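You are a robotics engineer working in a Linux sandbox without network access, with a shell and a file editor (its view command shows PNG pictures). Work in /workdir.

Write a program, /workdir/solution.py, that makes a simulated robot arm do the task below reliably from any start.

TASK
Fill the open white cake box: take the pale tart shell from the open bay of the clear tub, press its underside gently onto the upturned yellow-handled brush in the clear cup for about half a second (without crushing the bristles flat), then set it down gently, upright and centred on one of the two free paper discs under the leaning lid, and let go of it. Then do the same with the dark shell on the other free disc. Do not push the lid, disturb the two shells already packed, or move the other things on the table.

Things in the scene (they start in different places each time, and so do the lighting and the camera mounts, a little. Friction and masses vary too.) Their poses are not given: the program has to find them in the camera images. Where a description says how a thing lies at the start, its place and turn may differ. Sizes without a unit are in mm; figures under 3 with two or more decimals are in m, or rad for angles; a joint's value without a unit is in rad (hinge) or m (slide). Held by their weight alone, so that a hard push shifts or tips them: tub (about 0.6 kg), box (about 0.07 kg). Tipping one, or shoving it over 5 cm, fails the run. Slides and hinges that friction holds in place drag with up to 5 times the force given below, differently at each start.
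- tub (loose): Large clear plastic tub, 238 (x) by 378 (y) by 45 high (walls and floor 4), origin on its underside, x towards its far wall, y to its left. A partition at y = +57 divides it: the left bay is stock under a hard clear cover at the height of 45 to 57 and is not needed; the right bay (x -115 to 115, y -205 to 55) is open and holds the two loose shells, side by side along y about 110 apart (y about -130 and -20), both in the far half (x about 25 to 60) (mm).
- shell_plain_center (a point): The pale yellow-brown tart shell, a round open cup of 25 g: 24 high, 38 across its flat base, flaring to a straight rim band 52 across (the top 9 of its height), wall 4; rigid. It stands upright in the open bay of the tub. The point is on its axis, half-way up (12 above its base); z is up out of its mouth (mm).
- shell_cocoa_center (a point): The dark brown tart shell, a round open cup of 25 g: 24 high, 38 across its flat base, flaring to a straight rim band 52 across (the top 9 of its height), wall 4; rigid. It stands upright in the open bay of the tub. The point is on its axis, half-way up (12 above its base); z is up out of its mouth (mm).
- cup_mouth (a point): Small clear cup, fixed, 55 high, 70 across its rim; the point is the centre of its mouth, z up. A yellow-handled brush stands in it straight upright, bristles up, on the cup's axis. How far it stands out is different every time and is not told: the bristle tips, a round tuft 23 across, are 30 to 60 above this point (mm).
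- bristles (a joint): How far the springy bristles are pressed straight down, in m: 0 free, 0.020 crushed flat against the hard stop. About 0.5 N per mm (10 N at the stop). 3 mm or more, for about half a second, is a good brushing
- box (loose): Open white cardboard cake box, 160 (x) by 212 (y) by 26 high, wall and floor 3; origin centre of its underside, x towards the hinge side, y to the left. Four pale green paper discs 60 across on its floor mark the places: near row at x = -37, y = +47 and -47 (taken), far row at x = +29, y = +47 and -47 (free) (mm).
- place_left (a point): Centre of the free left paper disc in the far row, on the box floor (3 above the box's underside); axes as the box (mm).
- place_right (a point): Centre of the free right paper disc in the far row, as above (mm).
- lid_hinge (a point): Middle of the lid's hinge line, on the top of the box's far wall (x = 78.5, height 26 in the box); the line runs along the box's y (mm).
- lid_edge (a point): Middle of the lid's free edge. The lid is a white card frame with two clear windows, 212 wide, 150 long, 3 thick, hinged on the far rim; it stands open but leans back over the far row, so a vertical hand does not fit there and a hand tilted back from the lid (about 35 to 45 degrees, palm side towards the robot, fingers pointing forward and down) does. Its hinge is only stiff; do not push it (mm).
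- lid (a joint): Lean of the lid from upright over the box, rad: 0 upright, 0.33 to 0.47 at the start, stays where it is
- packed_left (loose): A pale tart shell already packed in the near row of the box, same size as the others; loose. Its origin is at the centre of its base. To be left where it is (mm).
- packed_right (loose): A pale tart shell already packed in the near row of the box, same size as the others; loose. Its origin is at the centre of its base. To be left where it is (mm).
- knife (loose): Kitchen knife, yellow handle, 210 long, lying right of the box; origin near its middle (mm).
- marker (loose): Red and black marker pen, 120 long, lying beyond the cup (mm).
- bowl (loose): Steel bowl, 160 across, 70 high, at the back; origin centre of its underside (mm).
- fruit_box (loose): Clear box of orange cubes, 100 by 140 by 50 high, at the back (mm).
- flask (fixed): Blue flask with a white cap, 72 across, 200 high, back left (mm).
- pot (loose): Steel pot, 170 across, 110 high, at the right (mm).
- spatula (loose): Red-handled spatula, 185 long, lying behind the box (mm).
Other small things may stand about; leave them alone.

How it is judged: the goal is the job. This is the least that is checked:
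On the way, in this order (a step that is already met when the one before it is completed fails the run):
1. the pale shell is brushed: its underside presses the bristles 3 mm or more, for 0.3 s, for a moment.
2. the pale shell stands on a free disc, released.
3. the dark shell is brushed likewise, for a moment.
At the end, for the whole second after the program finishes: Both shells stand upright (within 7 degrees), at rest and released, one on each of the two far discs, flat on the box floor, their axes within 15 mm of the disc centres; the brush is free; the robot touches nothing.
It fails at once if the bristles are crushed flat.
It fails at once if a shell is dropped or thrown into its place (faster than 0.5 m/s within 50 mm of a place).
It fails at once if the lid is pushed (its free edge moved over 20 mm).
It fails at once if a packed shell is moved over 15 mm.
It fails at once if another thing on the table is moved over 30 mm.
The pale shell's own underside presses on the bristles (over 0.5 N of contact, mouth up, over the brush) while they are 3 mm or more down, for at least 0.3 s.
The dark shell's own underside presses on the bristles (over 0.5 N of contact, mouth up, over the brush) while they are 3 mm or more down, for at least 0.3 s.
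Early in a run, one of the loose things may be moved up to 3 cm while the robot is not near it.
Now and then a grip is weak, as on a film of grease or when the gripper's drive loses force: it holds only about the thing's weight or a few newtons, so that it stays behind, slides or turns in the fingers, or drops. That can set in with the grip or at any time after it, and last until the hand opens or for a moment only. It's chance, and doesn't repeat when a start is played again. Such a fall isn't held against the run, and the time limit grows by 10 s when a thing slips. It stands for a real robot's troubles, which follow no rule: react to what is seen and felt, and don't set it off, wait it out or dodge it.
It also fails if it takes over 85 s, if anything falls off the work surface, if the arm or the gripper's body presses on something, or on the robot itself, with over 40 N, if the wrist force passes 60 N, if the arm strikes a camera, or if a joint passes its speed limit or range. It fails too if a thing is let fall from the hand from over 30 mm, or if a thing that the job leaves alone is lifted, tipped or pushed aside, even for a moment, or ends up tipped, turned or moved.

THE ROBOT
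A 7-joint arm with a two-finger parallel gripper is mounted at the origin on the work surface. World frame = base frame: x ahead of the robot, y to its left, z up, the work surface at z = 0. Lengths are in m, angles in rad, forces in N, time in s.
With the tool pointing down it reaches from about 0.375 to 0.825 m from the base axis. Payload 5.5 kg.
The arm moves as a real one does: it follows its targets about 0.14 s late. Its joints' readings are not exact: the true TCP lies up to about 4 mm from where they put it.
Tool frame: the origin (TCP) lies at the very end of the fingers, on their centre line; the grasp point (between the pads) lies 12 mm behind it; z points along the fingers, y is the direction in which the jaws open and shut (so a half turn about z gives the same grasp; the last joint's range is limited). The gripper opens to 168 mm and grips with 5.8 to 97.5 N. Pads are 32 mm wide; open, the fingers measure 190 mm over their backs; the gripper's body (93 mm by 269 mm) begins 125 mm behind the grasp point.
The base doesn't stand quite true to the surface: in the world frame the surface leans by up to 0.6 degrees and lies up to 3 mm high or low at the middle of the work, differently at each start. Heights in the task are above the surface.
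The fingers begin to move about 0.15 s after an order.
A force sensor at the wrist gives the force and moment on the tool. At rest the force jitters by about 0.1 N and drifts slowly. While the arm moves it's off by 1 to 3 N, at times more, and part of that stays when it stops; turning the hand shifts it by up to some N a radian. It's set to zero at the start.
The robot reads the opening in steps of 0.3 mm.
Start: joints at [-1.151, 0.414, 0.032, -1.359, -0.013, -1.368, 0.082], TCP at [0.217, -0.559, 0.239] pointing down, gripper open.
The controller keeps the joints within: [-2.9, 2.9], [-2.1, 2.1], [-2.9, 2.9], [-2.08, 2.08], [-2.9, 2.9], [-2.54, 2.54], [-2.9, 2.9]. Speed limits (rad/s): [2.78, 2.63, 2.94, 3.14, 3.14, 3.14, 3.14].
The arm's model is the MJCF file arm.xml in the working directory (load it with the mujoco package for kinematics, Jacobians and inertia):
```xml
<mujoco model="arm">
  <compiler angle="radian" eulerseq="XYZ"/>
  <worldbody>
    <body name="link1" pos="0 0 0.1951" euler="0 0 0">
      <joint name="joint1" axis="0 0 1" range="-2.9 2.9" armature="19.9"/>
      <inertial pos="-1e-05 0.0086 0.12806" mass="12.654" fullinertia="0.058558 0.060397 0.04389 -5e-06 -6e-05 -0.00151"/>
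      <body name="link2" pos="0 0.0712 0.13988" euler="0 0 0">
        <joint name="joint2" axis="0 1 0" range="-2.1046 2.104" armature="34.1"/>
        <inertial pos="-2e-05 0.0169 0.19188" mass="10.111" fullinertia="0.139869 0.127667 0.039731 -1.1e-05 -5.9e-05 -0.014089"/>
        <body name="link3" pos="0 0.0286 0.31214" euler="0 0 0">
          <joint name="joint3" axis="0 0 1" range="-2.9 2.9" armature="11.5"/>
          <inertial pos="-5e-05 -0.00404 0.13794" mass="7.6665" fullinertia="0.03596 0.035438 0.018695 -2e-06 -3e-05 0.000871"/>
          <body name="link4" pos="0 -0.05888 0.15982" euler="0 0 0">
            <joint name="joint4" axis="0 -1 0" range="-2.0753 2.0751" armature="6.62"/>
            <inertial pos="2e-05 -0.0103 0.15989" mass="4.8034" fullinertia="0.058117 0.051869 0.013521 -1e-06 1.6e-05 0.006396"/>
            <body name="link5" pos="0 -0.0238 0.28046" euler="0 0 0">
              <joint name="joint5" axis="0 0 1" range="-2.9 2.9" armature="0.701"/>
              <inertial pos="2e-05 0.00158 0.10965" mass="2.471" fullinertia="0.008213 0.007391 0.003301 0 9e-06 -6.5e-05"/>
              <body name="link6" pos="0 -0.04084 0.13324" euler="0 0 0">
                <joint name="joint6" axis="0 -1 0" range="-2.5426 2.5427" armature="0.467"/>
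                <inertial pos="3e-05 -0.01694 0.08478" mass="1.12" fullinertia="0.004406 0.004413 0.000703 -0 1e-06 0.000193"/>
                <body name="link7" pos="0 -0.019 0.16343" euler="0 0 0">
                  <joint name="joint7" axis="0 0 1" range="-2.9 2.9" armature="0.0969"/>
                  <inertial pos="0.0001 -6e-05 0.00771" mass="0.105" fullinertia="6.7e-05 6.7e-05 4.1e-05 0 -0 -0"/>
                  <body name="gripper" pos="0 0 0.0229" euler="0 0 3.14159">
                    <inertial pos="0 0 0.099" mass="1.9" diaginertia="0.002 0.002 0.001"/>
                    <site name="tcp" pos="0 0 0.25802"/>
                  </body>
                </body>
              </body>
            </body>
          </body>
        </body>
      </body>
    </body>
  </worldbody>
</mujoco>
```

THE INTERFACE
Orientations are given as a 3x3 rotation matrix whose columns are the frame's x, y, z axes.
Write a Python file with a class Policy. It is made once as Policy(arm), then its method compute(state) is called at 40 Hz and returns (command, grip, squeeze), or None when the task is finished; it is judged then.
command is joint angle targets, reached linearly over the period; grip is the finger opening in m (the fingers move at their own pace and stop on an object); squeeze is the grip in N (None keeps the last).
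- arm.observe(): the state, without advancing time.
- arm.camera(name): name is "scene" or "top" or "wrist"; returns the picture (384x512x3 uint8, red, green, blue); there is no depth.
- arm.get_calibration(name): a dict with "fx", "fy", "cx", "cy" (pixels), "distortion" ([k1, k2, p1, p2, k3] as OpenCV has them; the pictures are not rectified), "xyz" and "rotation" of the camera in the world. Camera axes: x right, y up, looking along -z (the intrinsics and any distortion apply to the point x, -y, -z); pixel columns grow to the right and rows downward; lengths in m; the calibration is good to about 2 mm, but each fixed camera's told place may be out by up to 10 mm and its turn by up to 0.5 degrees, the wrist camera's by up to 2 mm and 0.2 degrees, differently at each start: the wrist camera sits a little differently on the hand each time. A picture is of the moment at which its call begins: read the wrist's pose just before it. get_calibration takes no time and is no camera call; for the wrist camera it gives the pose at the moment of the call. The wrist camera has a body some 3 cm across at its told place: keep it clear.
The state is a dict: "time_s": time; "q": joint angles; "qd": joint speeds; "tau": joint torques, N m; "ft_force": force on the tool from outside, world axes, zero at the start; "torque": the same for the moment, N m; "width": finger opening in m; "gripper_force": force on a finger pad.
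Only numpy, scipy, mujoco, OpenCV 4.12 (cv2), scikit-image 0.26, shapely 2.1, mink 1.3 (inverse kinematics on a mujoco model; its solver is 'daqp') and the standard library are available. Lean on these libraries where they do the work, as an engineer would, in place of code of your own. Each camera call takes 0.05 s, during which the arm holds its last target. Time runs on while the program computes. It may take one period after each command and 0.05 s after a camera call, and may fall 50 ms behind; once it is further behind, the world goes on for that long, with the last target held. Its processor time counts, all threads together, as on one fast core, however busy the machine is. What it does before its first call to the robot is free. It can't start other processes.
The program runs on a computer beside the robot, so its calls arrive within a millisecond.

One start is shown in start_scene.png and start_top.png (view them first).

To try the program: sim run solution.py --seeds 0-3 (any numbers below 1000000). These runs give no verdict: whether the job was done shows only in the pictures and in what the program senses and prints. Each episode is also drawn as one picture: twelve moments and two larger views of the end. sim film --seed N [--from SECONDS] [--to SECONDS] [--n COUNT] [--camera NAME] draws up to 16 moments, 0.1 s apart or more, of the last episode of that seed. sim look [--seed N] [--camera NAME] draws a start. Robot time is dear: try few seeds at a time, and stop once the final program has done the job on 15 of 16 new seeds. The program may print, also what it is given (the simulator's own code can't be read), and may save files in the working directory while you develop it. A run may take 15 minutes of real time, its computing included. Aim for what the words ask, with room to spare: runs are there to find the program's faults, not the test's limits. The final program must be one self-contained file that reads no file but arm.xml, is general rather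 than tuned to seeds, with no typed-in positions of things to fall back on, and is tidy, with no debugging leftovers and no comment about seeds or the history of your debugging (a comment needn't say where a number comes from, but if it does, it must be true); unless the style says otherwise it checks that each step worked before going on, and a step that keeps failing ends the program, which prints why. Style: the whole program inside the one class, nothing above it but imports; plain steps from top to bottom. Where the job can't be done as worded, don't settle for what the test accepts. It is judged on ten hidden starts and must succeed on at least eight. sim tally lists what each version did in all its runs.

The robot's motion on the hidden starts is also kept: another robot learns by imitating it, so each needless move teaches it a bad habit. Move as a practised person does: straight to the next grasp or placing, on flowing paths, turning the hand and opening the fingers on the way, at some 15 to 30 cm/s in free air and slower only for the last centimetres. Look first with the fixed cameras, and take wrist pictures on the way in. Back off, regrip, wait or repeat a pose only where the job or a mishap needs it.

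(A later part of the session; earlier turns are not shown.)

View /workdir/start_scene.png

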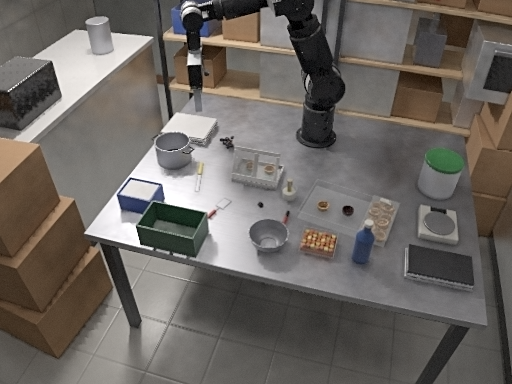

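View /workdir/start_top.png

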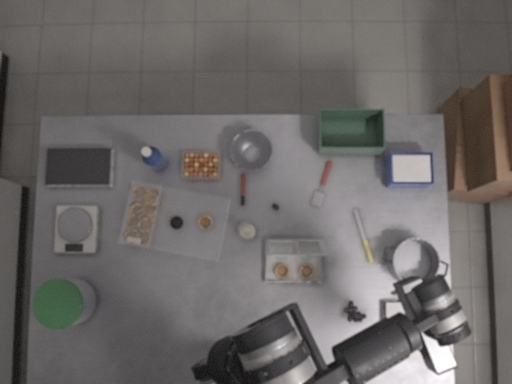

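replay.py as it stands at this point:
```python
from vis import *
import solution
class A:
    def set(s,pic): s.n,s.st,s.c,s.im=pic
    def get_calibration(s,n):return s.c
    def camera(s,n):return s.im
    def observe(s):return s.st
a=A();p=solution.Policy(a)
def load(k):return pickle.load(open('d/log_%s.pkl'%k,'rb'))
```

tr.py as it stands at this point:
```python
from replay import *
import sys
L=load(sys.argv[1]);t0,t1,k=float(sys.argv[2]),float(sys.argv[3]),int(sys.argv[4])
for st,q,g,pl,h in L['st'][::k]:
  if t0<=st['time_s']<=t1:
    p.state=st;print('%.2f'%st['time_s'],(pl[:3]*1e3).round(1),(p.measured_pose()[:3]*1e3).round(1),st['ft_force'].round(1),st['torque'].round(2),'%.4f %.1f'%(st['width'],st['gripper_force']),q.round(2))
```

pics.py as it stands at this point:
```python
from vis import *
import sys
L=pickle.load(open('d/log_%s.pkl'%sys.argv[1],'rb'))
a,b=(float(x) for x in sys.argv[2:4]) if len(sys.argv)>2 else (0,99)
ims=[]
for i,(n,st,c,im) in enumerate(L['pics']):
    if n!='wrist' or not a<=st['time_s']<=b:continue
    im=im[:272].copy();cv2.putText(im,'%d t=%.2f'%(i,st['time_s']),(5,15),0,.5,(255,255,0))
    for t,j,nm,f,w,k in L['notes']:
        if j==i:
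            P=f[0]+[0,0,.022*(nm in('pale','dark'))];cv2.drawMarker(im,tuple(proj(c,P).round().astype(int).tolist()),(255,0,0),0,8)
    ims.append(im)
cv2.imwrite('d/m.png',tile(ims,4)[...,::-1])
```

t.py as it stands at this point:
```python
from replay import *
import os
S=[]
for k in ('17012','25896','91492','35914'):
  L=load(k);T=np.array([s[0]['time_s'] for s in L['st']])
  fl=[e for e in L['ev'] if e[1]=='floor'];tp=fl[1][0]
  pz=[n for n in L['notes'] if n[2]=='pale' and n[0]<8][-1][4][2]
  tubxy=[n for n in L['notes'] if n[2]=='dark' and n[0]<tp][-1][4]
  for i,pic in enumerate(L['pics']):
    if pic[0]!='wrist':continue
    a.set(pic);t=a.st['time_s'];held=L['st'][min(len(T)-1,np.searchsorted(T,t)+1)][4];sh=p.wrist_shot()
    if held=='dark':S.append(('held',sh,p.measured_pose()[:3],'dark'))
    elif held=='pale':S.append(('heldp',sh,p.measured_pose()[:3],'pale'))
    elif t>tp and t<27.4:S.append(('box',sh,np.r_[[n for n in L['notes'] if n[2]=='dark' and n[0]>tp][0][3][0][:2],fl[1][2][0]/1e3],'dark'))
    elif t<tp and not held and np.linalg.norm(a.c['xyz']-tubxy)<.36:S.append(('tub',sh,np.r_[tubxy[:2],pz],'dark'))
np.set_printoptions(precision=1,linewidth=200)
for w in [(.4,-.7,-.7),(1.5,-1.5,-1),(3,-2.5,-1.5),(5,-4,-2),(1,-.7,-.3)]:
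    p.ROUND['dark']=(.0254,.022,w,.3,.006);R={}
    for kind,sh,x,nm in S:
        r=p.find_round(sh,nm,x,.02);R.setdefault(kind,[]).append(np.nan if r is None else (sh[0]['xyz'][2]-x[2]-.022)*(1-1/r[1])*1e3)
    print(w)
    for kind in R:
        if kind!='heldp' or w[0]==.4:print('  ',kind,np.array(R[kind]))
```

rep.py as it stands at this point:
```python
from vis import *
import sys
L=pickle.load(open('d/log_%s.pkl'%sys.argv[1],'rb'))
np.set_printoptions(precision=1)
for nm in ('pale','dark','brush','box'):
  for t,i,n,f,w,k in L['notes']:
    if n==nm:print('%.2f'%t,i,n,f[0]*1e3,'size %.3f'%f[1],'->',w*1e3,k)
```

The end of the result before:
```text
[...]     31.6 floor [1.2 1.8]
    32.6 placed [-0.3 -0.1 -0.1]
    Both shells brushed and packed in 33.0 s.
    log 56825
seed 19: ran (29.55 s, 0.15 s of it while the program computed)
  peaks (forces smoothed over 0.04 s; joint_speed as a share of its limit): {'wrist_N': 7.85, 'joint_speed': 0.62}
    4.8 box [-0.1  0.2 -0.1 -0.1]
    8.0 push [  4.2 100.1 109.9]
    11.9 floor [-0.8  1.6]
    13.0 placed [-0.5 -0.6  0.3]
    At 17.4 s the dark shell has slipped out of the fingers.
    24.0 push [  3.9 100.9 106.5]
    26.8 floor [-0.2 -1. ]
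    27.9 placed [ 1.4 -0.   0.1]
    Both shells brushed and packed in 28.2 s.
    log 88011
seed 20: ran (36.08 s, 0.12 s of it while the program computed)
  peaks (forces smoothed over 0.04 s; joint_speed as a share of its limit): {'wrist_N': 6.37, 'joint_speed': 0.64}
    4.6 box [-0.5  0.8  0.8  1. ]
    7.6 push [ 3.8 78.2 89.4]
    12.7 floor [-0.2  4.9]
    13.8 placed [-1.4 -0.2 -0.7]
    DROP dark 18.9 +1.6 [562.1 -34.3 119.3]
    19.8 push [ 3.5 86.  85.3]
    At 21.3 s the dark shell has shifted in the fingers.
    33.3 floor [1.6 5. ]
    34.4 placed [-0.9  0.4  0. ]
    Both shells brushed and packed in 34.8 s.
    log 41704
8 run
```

```bash
cd /workdir; cat > ev.py <<'E'
from replay import *
import sys
np.set_printoptions(precision=1)
L=load(sys.argv[1]);t0,t1=float(sys.argv[2]),float(sys.argv[3])
E=[e for e in L['ev'] if t0<=e[0]<=t1]
for i,(t,w,v) in enumerate(E):
    if w=='held' and v is None and i+1<len(E) and E[i+1][1]=='held' and E[i+1][2] is not None:continue
    print('%.2f'%t,w,v if w!='travel' else ([(x[:3]*1e3).round() for x in v[0]],v[1:]))
E
python ev.py 60213 17 26; python tr.py 60213 21.4 23.3 2|cut -c1-125; python pics.py 60213 19 26; cp d/m.png d/m1.png; echo; python ev.py 51697 4 15;python tr.py 51697 7.4 14.3 6|cut -c1-125;  python pics.py 51697 4.8 15.5; cp d/m.png d/m2.png; python pics.py 24801 20 34
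```

View /workdir/d/m1.png

View /workdir/d/m2.png

View /workdir/d/m.png

```text
18.77 held [ 0.7 -1.  -2.1]
19.22 travel ([], (18.0, 18.0))
19.24 held [ 0.8 -0.9 -2.3]
19.57 held [ 0.7 -1.  -2.3]
19.92 held [ 0.6 -1.  -1.7]
20.24 held [ 0.5 -1.  -1.5]
21.77 push (np.float64(4.021829677741867), np.float64(90.46213645000257), np.float64(95.29249178185515))
22.07 travel ([array([ 553., -161.,  200.]), array([ 381., -234.,  200.])], (18.0, 18.0))
22.09 held [ 0.4 -1.  -1.1]
22.42 held [ 0.4 -1.1 -1.4]
22.74 held None
24.22 travel ([array([ 536., -271.,  163.])], (np.float64(10.120097520815182), np.float64(10.120097520815182)))
21.42 [ 573.  -136.3   91.4] [ 573.2 -136.3   95. ] [ 0.1 -0.2  2.1] [-0.59  0.51 -0.  ] 0.0517 14.0 [ 0.03  0.98 -1.08 -1.49
21.47 [ 573.  -136.3   90.4] [ 573.2 -136.3   93.9] [-0.  -0.2  2.7] [-0.56  0.45 -0.01] 0.0517 14.0 [ 0.03  0.98 -1.08 -1.49
21.52 [ 573.  -136.3   90.4] [ 573.2 -136.3   92.9] [ 0.1 -0.5  3.1] [-0.53  0.39 -0.  ] 0.0517 14.0 [ 0.03  0.98 -1.08 -1.49
21.57 [ 573.  -136.3   90.4] [ 573.2 -136.3   91.8] [ 0.4 -0.5  3.4] [-0.54  0.26 -0.08] 0.0517 14.0 [ 0.03  0.98 -1.08 -1.49
21.62 [ 573.  -136.3   90.4] [ 573.1 -136.3   91. ] [ 0.8 -0.2  3.8] [-0.53  0.14 -0.12] 0.0517 14.0 [ 0.03  0.98 -1.08 -1.49
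21.67 [ 573.  -136.3   90.4] [ 573.1 -136.3   90.6] [ 1.  -0.5  4.2] [-0.51  0.05 -0.14] 0.0517 14.0 [ 0.03  0.98 -1.08 -1.49
21.72 [ 573.  -136.3   90.4] [ 573.1 -136.3   90.5] [ 1.  -0.3  4.4] [-0.45  0.08 -0.12] 0.0517 14.0 [ 0.03  0.98 -1.08 -1.49
21.77 [ 573.  -136.3   90.5] [ 573.1 -136.3   90.5] [ 0.9 -0.2  4.5] [-0.45  0.09 -0.11] 0.0517 14.0 [ 0.03  0.98 -1.08 -1.49
21.82 [ 573.  -136.3   90.8] [ 573.1 -136.3   90.5] [ 0.9 -0.1  4.4] [-0.45  0.09 -0.11] 0.0517 14.0 [ 0.03  0.98 -1.08 -1.49
21.87 [ 573.  -136.3   92. ] [ 573.1 -136.3   90.5] [ 0.8 -0.4  4.5] [-0.45  0.09 -0.12] 0.0517 14.0 [ 0.03  0.98 -1.08 -1.49
21.92 [ 573.  -136.3   94.4] [ 573.1 -136.3   90.5] [ 0.8 -0.3  4.5] [-0.44  0.09 -0.12] 0.0517 14.0 [ 0.03  0.97 -1.09 -1.48
21.97 [ 573.  -136.3   98. ] [ 573.1 -136.3   90.5] [ 0.8 -0.2  4.5] [-0.44  0.08 -0.11] 0.0517 14.0 [ 0.03  0.97 -1.09 -1.48
22.02 [ 573.  -136.3  102.8] [ 573.1 -136.3   90.5] [ 0.8 -0.3  4.4] [-0.44  0.1  -0.1 ] 0.0517 14.0 [ 0.03  0.96 -1.09 -1.48
22.07 [ 573.  -136.3  108.5] [ 573.  -136.3   90.8] [ 2.  -0.1  2.6] [-0.43 -0.   -0.15] 0.0517 14.0 [ 0.04  0.96 -1.1  -1.47
22.17 [ 572.2 -137.4  122.3] [ 571.4 -136.5   97.9] [-0.4  1.1 -0.8] [-0.66  0.64  0.04] 0.0517 14.0 [ 0.04  0.94 -1.11 -1.46
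22.22 [ 570.9 -139.   130.8] [ 571.5 -137.5  104.1] [ 0.1  0.1 -1.3] [-0.87  0.62 -0.03] 0.0517 14.0 [ 0.04  0.94 -1.12 -1.45
22.27 [ 569.  -141.4  140.6] [ 571.5 -138.2  111.5] [ 0.4  0.3 -1. ] [-0.81  0.62 -0.02] 0.0517 14.0 [ 0.03  0.93 -1.13 -1.44
22.32 [ 566.4 -144.7  151.5] [ 571.1 -138.8  120. ] [ 1.   0.6 -1. ] [-0.78  0.6  -0.02] 0.0517 14.0 [ 0.03  0.92 -1.13 -1.43
22.37 [ 563.3 -148.5  163.2] [ 570.3 -139.7  129.4] [ 0.8 -0.1 -0.6] [-0.82  0.61 -0.03] 0.0517 14.0 [ 0.02  0.9  -1.14 -1.42
22.42 [ 555.1 -156.8  184.2] [ 568.9 -140.6  139.8] [ 0.5  1.5 -0.6] [-0.74  0.59 -0.  ] 0.0517 14.0 [ 0.01  0.88 -1.16 -1.4 
22.52 [ 549.1 -161.   191.6] [ 564.4 -145.9  163.2] [1.2 0.1 1.4] [-0.69  0.54 -0.01] 0.0517 14.0 [ 0.01  0.87 -1.18 -1.41  1
22.57 [ 541.8 -165.2  196.6] [ 561.7 -150.2  173.7] [2.5 0.4 0.9] [-0.74  0.44 -0.06] 0.0517 14.0 [ 0.01  0.86 -1.2  -1.43  1
22.62 [ 533.1 -169.5  199.1] [ 557.3 -154.9  183.1] [ 0.6  0.4 -0.2] [-0.69  0.65  0.02] 0.0517 14.0 [ 0.02  0.85 -1.22 -1.46
22.67 [ 523.5 -173.7  200. ] [ 552.1 -160.6  191.2] [ 2.2 -0.3  1.5] [-0.72  0.44 -0.07] 0.0530 0.0 [ 0.03  0.84 -1.25 -1.49 
22.72 [ 513.6 -177.9  200. ] [ 544.9 -166.5  197. ] [ 3.8 -2.2  1.7] [-0.81  0.37 -0.16] 0.0549 0.0 [ 0.05  0.83 -1.28 -1.55 
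22.82 [ 493.7 -186.4  200. ] [ 523.2 -176.1  201.8] [-0.  -1.4  0.3] [-0.77  0.74 -0.06] 0.0559 0.0 [ 0.07  0.82 -1.32 -1.6  
22.87 [ 483.7 -190.6  200. ] [ 512.5 -179.9  202.3] [-0.4  0.4 -0.2] [-0.62  0.85  0.03] 0.0513 0.0 [ 0.08  0.82 -1.35 -1.64 
22.92 [ 473.8 -194.8  200. ] [ 503.1 -183.6  202.4] [ 1.  -0.1 -0.2] [-0.59  0.74 -0.04] 0.0425 0.0 [ 0.09  0.81 -1.37 -1.67 
22.97 [ 464.4 -198.8  200. ] [ 493.5 -187.2  202.3] [ 0.8  1.1 -0.5] [-0.56  0.8  -0.03] 0.0324 0.0 [ 0.11  0.81 -1.39 -1.7  
23.02 [ 456.4 -202.2  200. ] [ 483.4 -191.   202.2] [ 0.2  0.5 -0.3] [-0.5   0.87 -0.02] 0.0216 0.0 [ 0.12  0.8  -1.41 -1.73 
23.07 [ 450.4 -204.7  200. ] [ 473.4 -194.9  202.1] [-0.8  0.4 -0.7] [-0.47  0.94 -0.01] 0.0108 0.0 [ 0.12  0.8  -1.43 -1.75 
23.12 [ 446.5 -206.4  200. ] [ 464.  -198.5  202.2] [-1.1  1.4  0.3] [-0.43  1.    0.01] 0.0154 0.0 [ 0.13  0.8  -1.44 -1.76 
23.17 [ 444.5 -207.2  200. ] [ 456.  -201.6  202.4] [-1.3  0.8 -0.6] [-0.39  1.06  0.01] 0.0242 0.0 [ 0.13  0.8  -1.44 -1.76 
23.22 [ 443.9 -207.5  200. ] [ 449.7 -204.   202.5] [-2.1  0.9 -0.4] [-0.37  1.09  0.01] 0.0343 0.0 [ 0.13  0.8  -1.45 -1.76 
23.27 [ 443.9 -207.5  200. ] [ 445.7 -205.7  202.6] [-2.   0.1  0.1] [-0.32  1.11  0.02] 0.0451 0.0 [ 0.13  0.8  -1.45 -1.76 

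4.79 box [ 0.4 -0.   0.  -0.2]
5.07 held [ 0.3  1.3 -1.8]
5.52 travel ([], (18.0, 18.0))
5.54 held [ 0.4  1.2 -2. ]
5.87 held [ 0.4  1.3 -1.7]
6.19 held [ 0.4  1.2 -2. ]
6.52 held [ 0.4  1.1 -1.8]
8.22 push (np.float64(3.7719188232641776), np.float64(88.79537008094536), np.float64(93.92206874660481))
8.52 travel ([], (18.0, 18.0))
8.54 held [ 0.6  1.2 -2.5]
8.87 held [ 0.5  1.1 -2.2]
9.19 held [ 0.6  1.2 -2.3]
9.52 held [ 0.6  1.2 -2.3]
9.84 held [ 0.8  1.3 -2.8]
10.17 held [ 1.5  1.3 -5.2]
13.97 floor (np.float64(-10.35816318650906), np.float64(-0.5748019015348604))
7.42 [450.9 -96.1  98.8] [450.6 -93.6 102.2] [-0.8 -0.3 -0.7] [-0.56  0.83  0.02] 0.0504 14.0 [ 0.27  0.87 -1.3  -1.94  1.39 
7.57 [450.9 -96.1  95.8] [450.9 -95.3  99.4] [-1.1 -0.6  0.1] [-0.55  0.82  0.02] 0.0504 14.0 [ 0.27  0.87 -1.3  -1.94  1.4  
7.72 [450.9 -96.1  92.8] [451.  -95.7  96.2] [-1.  -0.3  0.7] [-0.42  0.73  0.06] 0.0504 14.0 [ 0.26  0.87 -1.29 -1.95  1.4  
7.87 [450.9 -96.1  89.8] [451.  -95.8  93.1] [-0.7 -0.3  2.3] [-0.19  0.55  0.11] 0.0504 14.0 [ 0.26  0.88 -1.29 -1.95  1.41 
8.02 [450.9 -96.1  88.8] [451.  -95.9  90. ] [-0.9  0.7  3.6] [-0.03  0.34  0.11] 0.0504 14.0 [ 0.26  0.88 -1.28 -1.95  1.41 
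8.17 [450.9 -96.1  88.8] [450.9 -95.9  88.8] [-0.4  0.9  4.4] [0.12 0.22 0.13] 0.0504 14.0 [ 0.26  0.88 -1.28 -1.95  1.41 -1.
8.32 [450.9 -96.1  90.3] [450.9 -96.   88.8] [-0.7  0.9  4.5] [0.15 0.24 0.16] 0.0504 14.0 [ 0.26  0.87 -1.29 -1.95  1.41 -1.
8.47 [450.9 -96.1 101.1] [450.9 -96.1  88.8] [1.  1.1 4.1] [0.08 0.04 0.09] 0.0504 14.0 [ 0.27  0.87 -1.31 -1.94  1.39 -1.38 
8.67 [ 453.3 -104.4  120.6] [449.2 -98.4 103.4] [-1.3 -0.1 -0.7] [-0.55  0.82  0.03] 0.0504 14.0 [ 0.27  0.85 -1.34 -1.91  1.
8.82 [ 461.9 -134.1  122.1] [ 454.2 -104.5  120. ] [-1.7  1.7  0.4] [-0.31  0.79  0.13] 0.0504 14.0 [ 0.2   0.86 -1.32 -1.86 
9.02 [ 476.6 -185.   117.2] [ 466.5 -144.9  125.3] [-0.7  0.3 -0.2] [-0.41  0.85  0.05] 0.0504 14.0 [ 0.09  0.88 -1.27 -1.8  
9.17 [ 487.7 -223.5  113.2] [ 475.7 -181.5  121.4] [-0.5 -0.2 -0.7] [-0.42  0.89  0.04] 0.0504 14.0 [-0.01  0.9  -1.23 -1.74 
9.37 [ 502.5 -275.1  107.9] [ 490.1 -233.3  116.1] [-1.3  0.7 -0.4] [-0.32  0.94  0.06] 0.0504 14.0 [-0.09  0.91 -1.19 -1.67 
9.52 [ 517.2 -326.7  102.5] [ 501.3 -272.2  112.2] [-0.7  0.2  0. ] [-0.32  0.93  0.02] 0.0504 14.0 [-0.19  0.94 -1.15 -1.59 
9.72 [ 528.1 -365.    98.8] [ 515.7 -323.6  107. ] [-1.  -0.4 -0.3] [-0.22  0.98  0.04] 0.0504 14.0 [-0.25  0.96 -1.12 -1.52 
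9.92 [ 542.6 -395.1   85. ] [ 530.8 -374.   101.4] [-0.2 -1.7  0.6] [-0.4  0.9 -0.1] 0.0504 14.0 [-0.3   0.99 -1.08 -1.46  1.
10.07 [ 553.9 -395.1   65. ] [ 541.1 -394.8   89.2] [-0.2 -2.   0.9] [-0.37  0.96 -0.1 ] 0.0504 14.0 [-0.3   1.01 -1.05 -1.46
10.27 [ 568.6 -391.8   38.7] [ 556.4 -394.2   58.6] [-0.9 -0.7 -1.1] [-0.17  0.98  0.01] 0.0504 14.0 [-0.29  1.05 -1.02 -1.46
10.42 [ 574.8 -389.6   26.9] [ 566.8 -392.    39.2] [-0.4 -0.2 -0.8] [-0.18  0.95  0.01] 0.0504 14.0 [-0.29  1.06 -1.01 -1.46
10.57 [ 577.4 -388.5   19.7] [ 574.  -389.    26.4] [-0.3  0.4 -1. ] [-0.13  0.98  0.03] 0.0504 14.0 [-0.28  1.07 -1.01 -1.46
10.72 [ 580.2 -388.    11.7] [ 577.8 -388.9   20.6] [-0.8 -0.3  0. ] [-0.16  0.97  0.01] 0.0507 6.0 [-0.29  1.08 -1.   -1.46 
10.87 [ 581.6 -387.8    7.1] [ 580.7 -388.    13. ] [-0.6 -0.3 -0.5] [-0.16  0.97  0.01] 0.0507 6.0 [-0.29  1.09 -0.99 -1.46 
11.02 [ 581.7 -387.8    5.6] [ 582.  -387.     7.1] [-0.7  0.1 -0.8] [-0.15  0.99  0.03] 0.0507 6.0 [-0.29  1.09 -0.99 -1.46 
11.17 [ 581.7 -387.8    4.8] [ 582.6 -387.1    5.9] [-0.9 -0.2 -0.1] [-0.15  0.97  0.02] 0.0507 6.0 [-0.29  1.09 -0.99 -1.46 
11.32 [ 581.7 -387.8    4. ] [ 583.1 -387.1    5.6] [-0.7 -0.4 -0.1] [-0.15  0.98  0.01] 0.0507 6.0 [-0.29  1.09 -0.99 -1.46 
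11.47 [ 581.7 -387.8    3.3] [ 583.4 -386.9    4.7] [-0.6 -0.2 -0.1] [-0.13  0.97  0.02] 0.0507 6.0 [-0.29  1.09 -0.99 -1.46 
11.62 [ 581.7 -387.8    2.5] [ 582.7 -387.4    3.6] [-0.7 -0.2 -0.3] [-0.16  0.98  0.02] 0.0507 6.0 [-0.29  1.09 -0.99 -1.46 
11.77 [ 581.7 -387.8    1.8] [ 582.  -387.7    2.6] [-0.7 -0.3 -0.1] [-0.16  0.99  0.01] 0.0507 6.0 [-0.29  1.09 -0.99 -1.46 
11.92 [ 581.7 -387.8    1. ] [ 581.8 -387.8    1.8] [-0.8 -0.2 -0.3] [-0.15  0.98  0.01] 0.0507 6.0 [-0.29  1.09 -0.99 -1.46 
12.07 [ 581.7 -387.8    0.3] [ 581.7 -387.8    1.1] [-0.9 -0.  -0.3] [-0.16  0.98  0.02] 0.0507 6.0 [-0.29  1.09 -0.99 -1.46 
12.22 [ 581.7 -387.8   -0.5] [ 581.7 -387.8    0.3] [-0.9 -0.4  0.1] [-0.16  0.97  0.01] 0.0507 6.0 [-0.29  1.1  -0.99 -1.46 
12.37 [ 581.7 -387.8   -1.2] [ 581.7 -387.8   -0.5] [-0.8 -0.2 -0. ] [-0.15  0.96  0.02] 0.0507 6.0 [-0.29  1.1  -0.99 -1.46 
12.52 [ 581.7 -387.8   -2. ] [ 581.7 -387.8   -1.2] [-0.8 -0.3 -0.2] [-0.14  0.98  0.03] 0.0507 6.0 [-0.29  1.1  -0.99 -1.46 
12.67 [ 581.7 -387.8   -2.7] [ 581.7 -387.8   -1.9] [-0.8 -0.2  0.6] [-0.13  0.89  0.01] 0.0507 6.0 [-0.29  1.1  -0.99 -1.46 
12.82 [ 581.7 -387.8   -3.5] [ 581.7 -387.8   -2.7] [-0.6 -0.2  0.5] [-0.15  0.89  0.02] 0.0507 6.0 [-0.29  1.1  -0.99 -1.46 
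12.97 [ 581.7 -387.8   -4.2] [ 581.7 -387.8   -3.5] [-0.7 -0.5  0.5] [-0.14  0.89  0.01] 0.0507 6.0 [-0.29  1.1  -0.99 -1.47 
13.12 [ 581.7 -387.8   -5. ] [ 581.7 -387.8   -4.2] [-1.  -0.4  0.8] [-0.15  0.89  0.01] 0.0507 6.0 [-0.29  1.1  -0.98 -1.47 
13.27 [ 581.7 -387.8   -5.7] [ 581.7 -387.8   -5. ] [-0.8 -0.4  0.7] [-0.14  0.89  0.01] 0.0507 6.0 [-0.29  1.1  -0.98 -1.47 
13.42 [ 581.7 -387.8   -6.5] [ 581.7 -387.8   -5.7] [-0.7 -0.2  0.7] [-0.13  0.88  0.02] 0.0507 6.0 [-0.29  1.1  -0.98 -1.47 
13.57 [ 581.7 -387.8   -7.2] [ 581.7 -387.8   -6.5] [-1.  -0.3  0.4] [-0.12  0.9   0.03] 0.0507 6.0 [-0.29  1.1  -0.98 -1.47 
13.72 [ 581.7 -387.8   -8. ] [ 581.7 -387.8   -7.2] [-0.9 -0.1  0.3] [-0.12  0.88  0.02] 0.0507 6.0 [-0.29  1.1  -0.98 -1.47 
13.87 [ 581.7 -387.8   -8.7] [ 581.7 -387.8   -8. ] [-1.  -0.2  0.6] [-0.12  0.89  0.03] 0.0507 6.0 [-0.29  1.11 -0.98 -1.47 
14.02 [ 581.7 -387.8   -8.2] [ 581.8 -387.8   -8.6] [-1.1 -0.2  4.5] [0.08 0.5  0.04] 0.0507 8.0 [-0.29  1.11 -0.98 -1.47  1.
14.17 [ 581.7 -387.8   -8.2] [ 581.8 -387.9   -8.6] [-0.3 -2.2  4.7] [-0.32  0.34 -0.18] 0.0553 2.4 [-0.29  1.11 -0.98 -1.47
```

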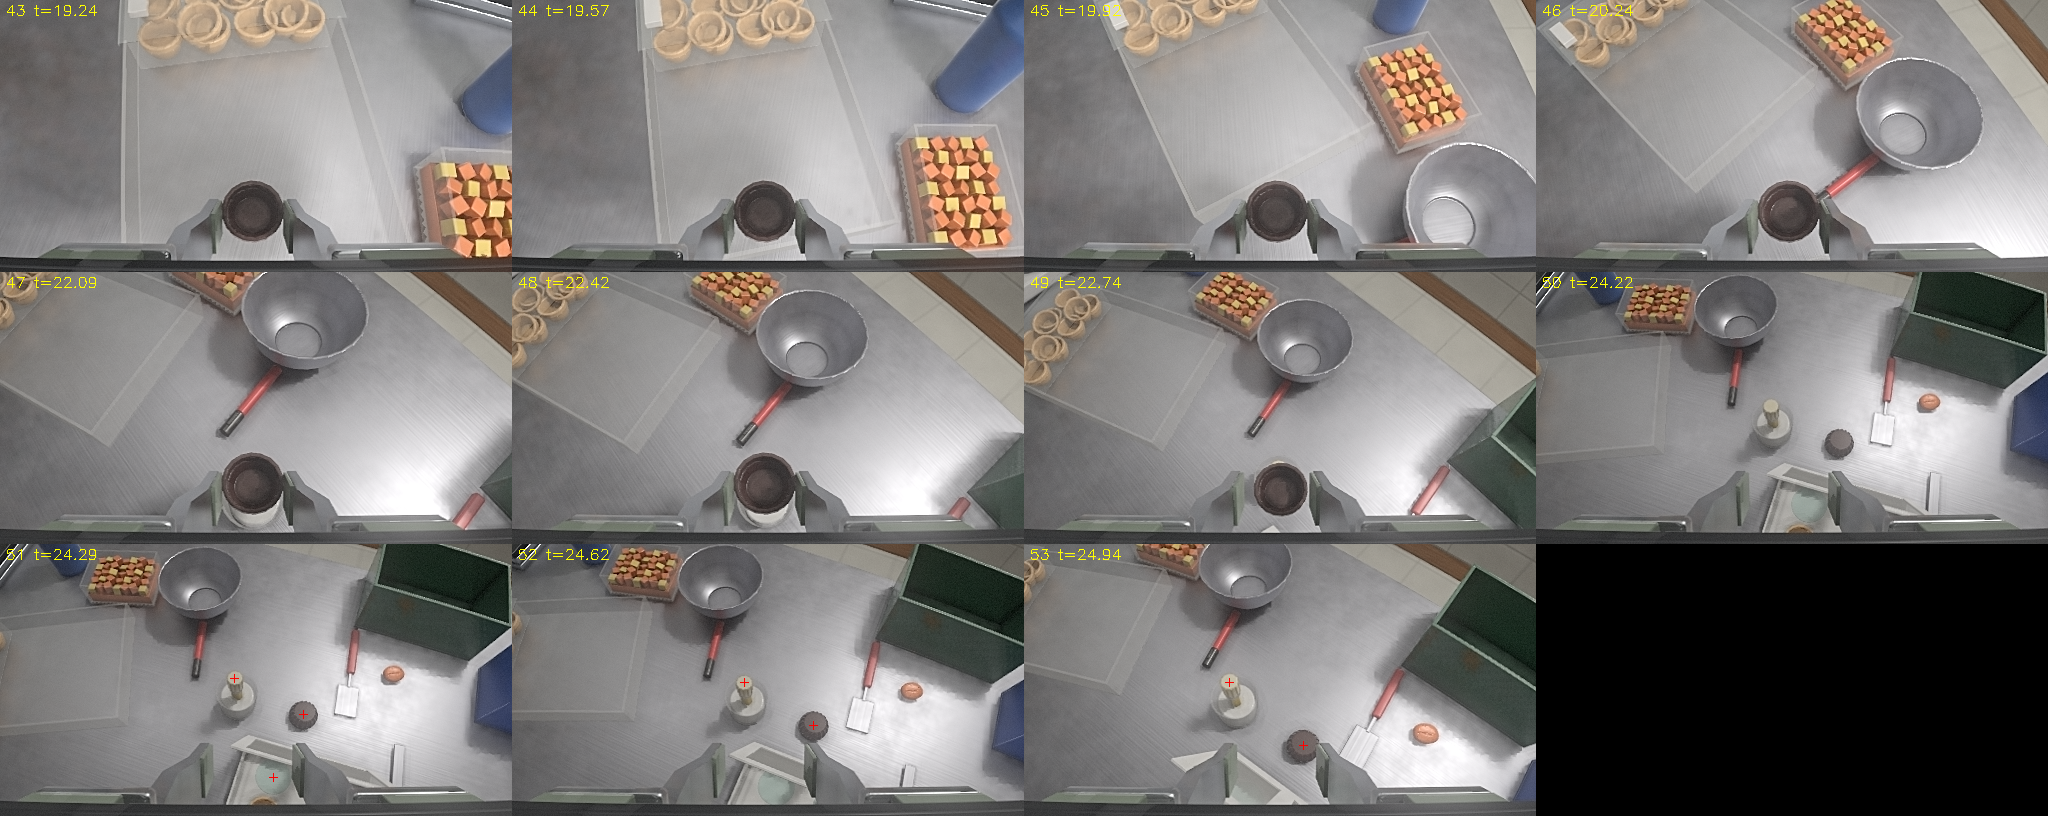

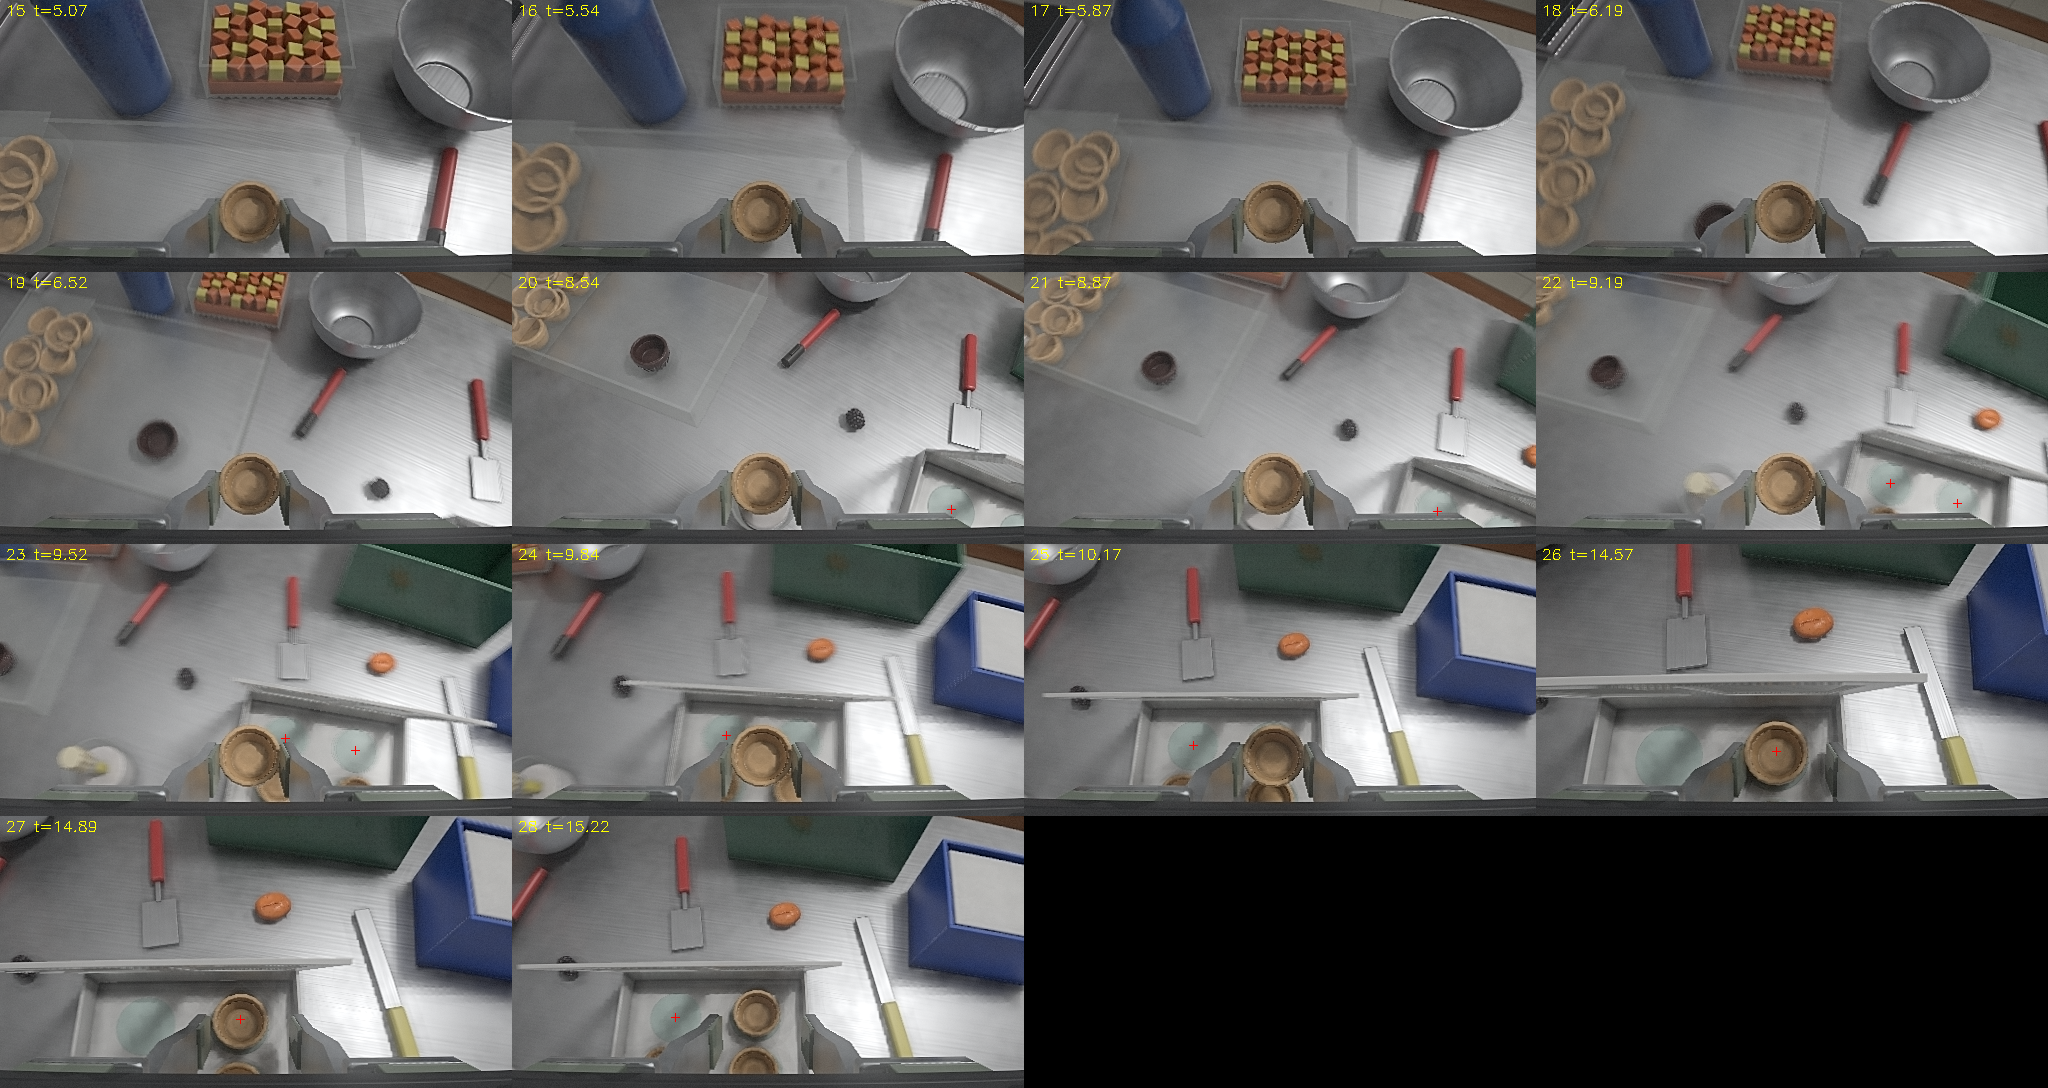

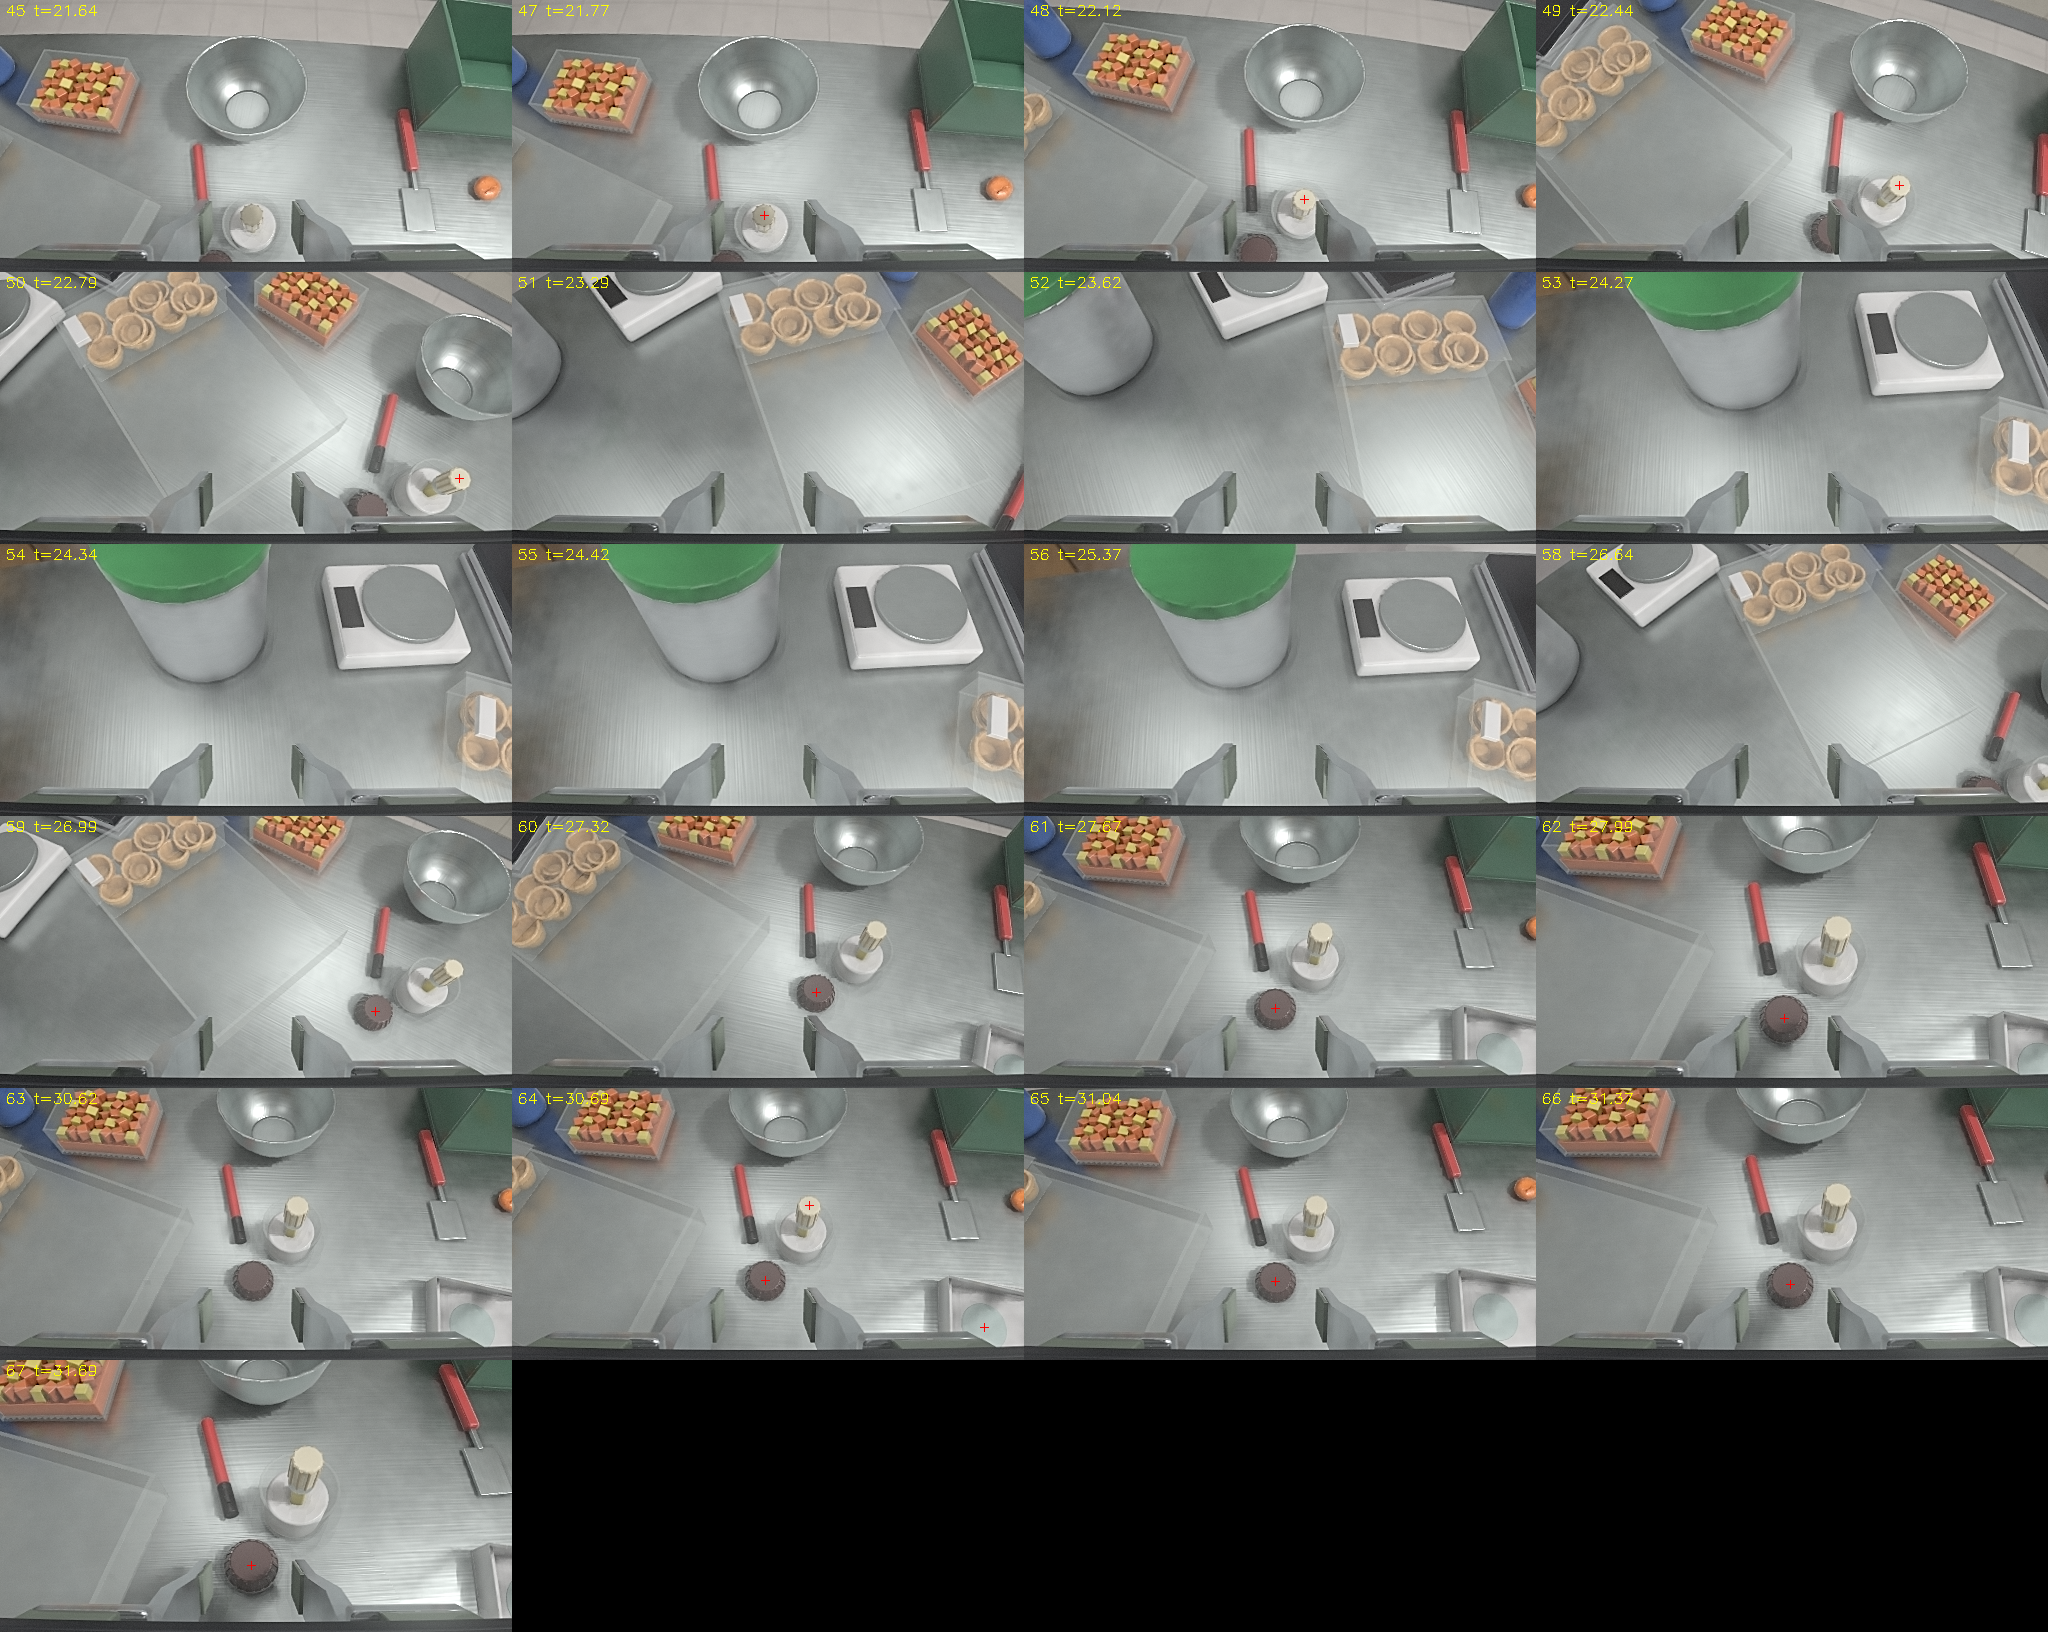

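```bash
cd /workdir; cat > t.py <<'E'
from replay import *
import os
np.set_printoptions(precision=1,linewidth=250)
for f in sorted(glob.glob('d/log_*'),key=os.path.getmtime)[-14:]:
    L=pickle.load(open(f,'rb'));T=np.array([s[0]['time_s'] for s in L['st']]);F=np.array([s[0]['ft_force'][2] for s in L['st']]);Z=np.array([s[3][2] for s in L['st']])
    for t,w,v in L['ev']:
        if w=='floor':
            j=np.searchsorted(T,t);i=j-1
            while (Z[i-1]-Z[i])/.025<.0125:i-=1
            i+=3
            st=[np.mean(F[k-1:k+1])-np.median(F[k-9:k-2]) for k in range(i,j-2)]
            print(f[6:11],j-i,'max step %.2f at %d'%(max(st+[0]),np.argmax(st+[0])),F[i:j+1][:8],F[j-5:j+5])
E
python t.py; python rep.py 24801 | grep dark | tail -12
```

```text
17012 59 max step 0.44 at 8 [-1.1 -0.9 -0.9 -0.8 -0.8 -0.4 -0.5 -0.5] [-0.3 -0.1 -0.4 -0.4  0.   4.5  7.7  7.   7.8  7.8]
17012 21 max step 0.37 at 9 [-0.5 -0.6 -0.7 -0.6 -0.7 -0.5 -0.4 -0.4] [-0.2 -0.4 -0.4 -0.3  0.8  7.6  6.8  8.4 10.2 10. ]
82924 63 max step 0.48 at 9 [-1.  -0.7 -0.7 -0.9 -0.7 -0.4 -0.2 -0.2] [-0.  -0.  -0.  -0.2  0.1  5.2  8.7  9.1  9.2  8.8]
82924 6 max step 0.00 at 4 [-0.9 -0.8 -0.9 -0.7 -0.7 -0.5  1.8] [-0.8 -0.9 -0.7 -0.7 -0.5  1.8  6.   7.7  7.7  8. ]
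80792 40 max step 0.40 at 11 [-0.6 -0.8 -0.7 -0.4 -0.3 -0.3 -0.4 -0.2] [-0.2 -0.1 -0.3 -0.3  0.6  5.   6.2  6.2  6.5  6.5]
80792 33 max step 0.33 at 10 [-0.6 -0.5 -0.4 -0.4 -0.3 -0.1 -0.2 -0.1] [-0.1 -0.3 -0.1 -0.  -0.2  1.9  6.   7.9  6.9  6.6]
74340 38 max step 0.33 at 8 [-0.1 -0.1  0.1  0.  -0.1 -0.   0.2  0.3] [-0.   0.2  0.1 -0.2 -0.   3.8  7.2  9.7 10.5 10.2]
74340 31 max step 0.49 at 9 [-0.3 -0.2 -0.4 -0.4 -0.2 -0.3 -0.   0.2] [0.1 0.1 0.2 0.1 0.3 5.1 8.3 8.8 9.3 9.1]
79089 45 max step 0.38 at 12 [-0.5 -0.4 -0.4 -0.6 -0.4 -0.3 -0.3  0. ] [ 0.   0.  -0.1  0.1  0.5  8.3  9.7 11.5  9.5  9.2]
79089 31 max step 0.45 at 7 [-0.4 -0.5 -0.2 -0.2 -0.2 -0.3  0.1 -0.1] [-0.2 -0.   0.1 -0.1  0.   3.1  8.  11.1 11.8 11.8]
84454 54 max step 0.64 at 10 [-0.6 -0.4 -0.4 -0.3 -0.3 -0.  -0.1  0. ] [-0.   0.1  0.  -0.  -0.   5.4  9.4 11.6 11.7 11.6]
84454 18 max step 0.48 at 9 [-0.5 -0.6 -0.5 -0.6 -0.4 -0.3 -0.3 -0.1] [-0.1 -0.  -0.1 -0.2  0.1  9.6  8.4  9.9 10.5 10.6]
60213 48 max step 0.41 at 7 [-0.7 -0.7 -0.5 -0.4 -0.4 -0.4 -0.2 -0.2] [-0.1 -0.2 -0.1 -0.3  0.   4.2  6.5  7.7  7.1  7. ]
80182 62 max step 0.25 at 9 [-0.9 -1.2 -0.8 -0.8 -1.  -0.9 -0.8 -0.8] [-0.5 -0.5 -0.8 -0.7 -0.2  2.6  3.7  4.4  4.6  4.5]
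80182 18 max step 0.65 at 9 [-1.4 -1.2 -1.2 -1.1 -1.  -0.7 -0.8 -0.8] [-0.4 -0.7 -0.6 -0.7 -0.6  1.5  4.5  6.7  7.5  7.4]
24801 61 max step 0.40 at 10 [-0.3 -0.1 -0.1 -0.   0.2  0.1  0.1  0.1] [0.5 0.3 0.4 0.4 0.7 6.3 8.2 8.4 8.2 8.2]
51697 120 max step 0.83 at 65 [-0.9 -0.8 -0.8 -0.7 -0.6 -0.5 -0.4 -0.2] [0.6 0.6 0.4 0.5 1.2 2.4 3.4 4.5 4.8 4.3]
51697 -2 max step 0.00 at 0 [] [ 0.4  0.2  0.   0.1 -0.1  7.6 12.  11.5  9.5  6.4]
56825 64 max step 0.31 at 7 [-0.7 -0.8 -0.7 -0.6 -0.8 -0.6 -0.4 -0.3] [-0.4 -0.2 -0.4 -0.1 -0.2  5.8  6.3  6.4  7.4  7.6]
56825 30 max step 0.28 at 4 [-0.4 -0.4 -0.5 -0.3 -0.3 -0.5 -0.5 -0.4] [-0.4 -0.5 -0.3 -0.3 -0.2  2.7  5.   6.4  6.9  7. ]
88011 61 max step 0.39 at 11 [-1.  -0.7 -0.9 -0.8 -0.8 -0.8 -0.6 -0.7] [-0.4 -0.6 -0.5 -0.5 -0.5  3.8  7.2  7.7  7.6  7.3]
88011 23 max step 0.41 at 13 [-0.8 -1.  -0.9 -0.7 -0.7 -0.6 -0.6 -0.6] [-0.3 -0.3 -0.3 -0.1  1.   4.3  6.2  7.5  7.9  7.8]
17108 58 max step 0.40 at 14 [-0.6 -0.8 -0.9 -0.8 -0.7 -0.6 -0.4 -0.6] [-0.  -0.3 -0.3 -0.2 -0.   1.7  3.2  4.7  5.3  5.3]
17108 27 max step 0.38 at 7 [-0.7 -0.8 -0.8 -0.6 -0.4 -0.3 -0.2 -0.2] [-0.3 -0.2 -0.2 -0.2  1.5  5.9  7.3  6.6  7.1  7.1]
41704 83 max step 0.52 at 9 [-1.4 -1.5 -1.4 -1.4 -1.4 -1.3 -1.1 -1.2] [-1.2 -1.2 -1.1 -1.1 -0.   2.7  5.1  4.5  5.4  5.3]
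41704 69 max step 0.30 at 11 [-1.6 -1.5 -1.5 -1.4 -1.4 -1.4 -1.4 -1.2] [-1.2 -1.3 -1.2 -1.2 -1.1  1.2  3.7  5.5  5.6  5.3]
16.54 36 dark [561.8 202.4   3.9] size 0.998 -> [561.8 202.4   3.9] 2
16.87 37 dark [562.2 202.1   3.9] size 1.002 -> [562.1 202.2   3.9] 3
17.19 38 dark [562.1 202.1   3.9] size 1.001 -> [562.  202.1   3.9] 4
17.54 39 dark [561.9 202.2   3.9] size 0.999 -> [561.9 202.2   3.9] 5
26.99 59 dark [582.8 -21.1   0.8] size 0.940 -> [583.1 -21.2   0.1] 1
27.32 60 dark [582.1 -21.5   0.1] size 0.954 -> [582.4 -21.5  -0.3] 2
27.67 61 dark [582.4 -22.1  -0.3] size 0.950 -> [582.6 -22.   -0.9] 3
27.99 62 dark [582.7 -22.3  -0.9] size 0.939 -> [583.  -22.2  -1.7] 4
30.69 64 dark [582.2 -23.2   0.8] size 0.946 -> [582.5 -23.1  -0.1] 1
31.04 65 dark [582.4 -22.7  -0.1] size 0.951 -> [582.7 -22.9  -0.9] 2
31.37 66 dark [582.7 -22.4  -0.9] size 0.945 -> [582.9 -22.6  -1.5] 3
31.69 67 dark [583.1 -22.8  -1.5] size 0.939 -> [583.1 -22.7  -1.7] 4
```

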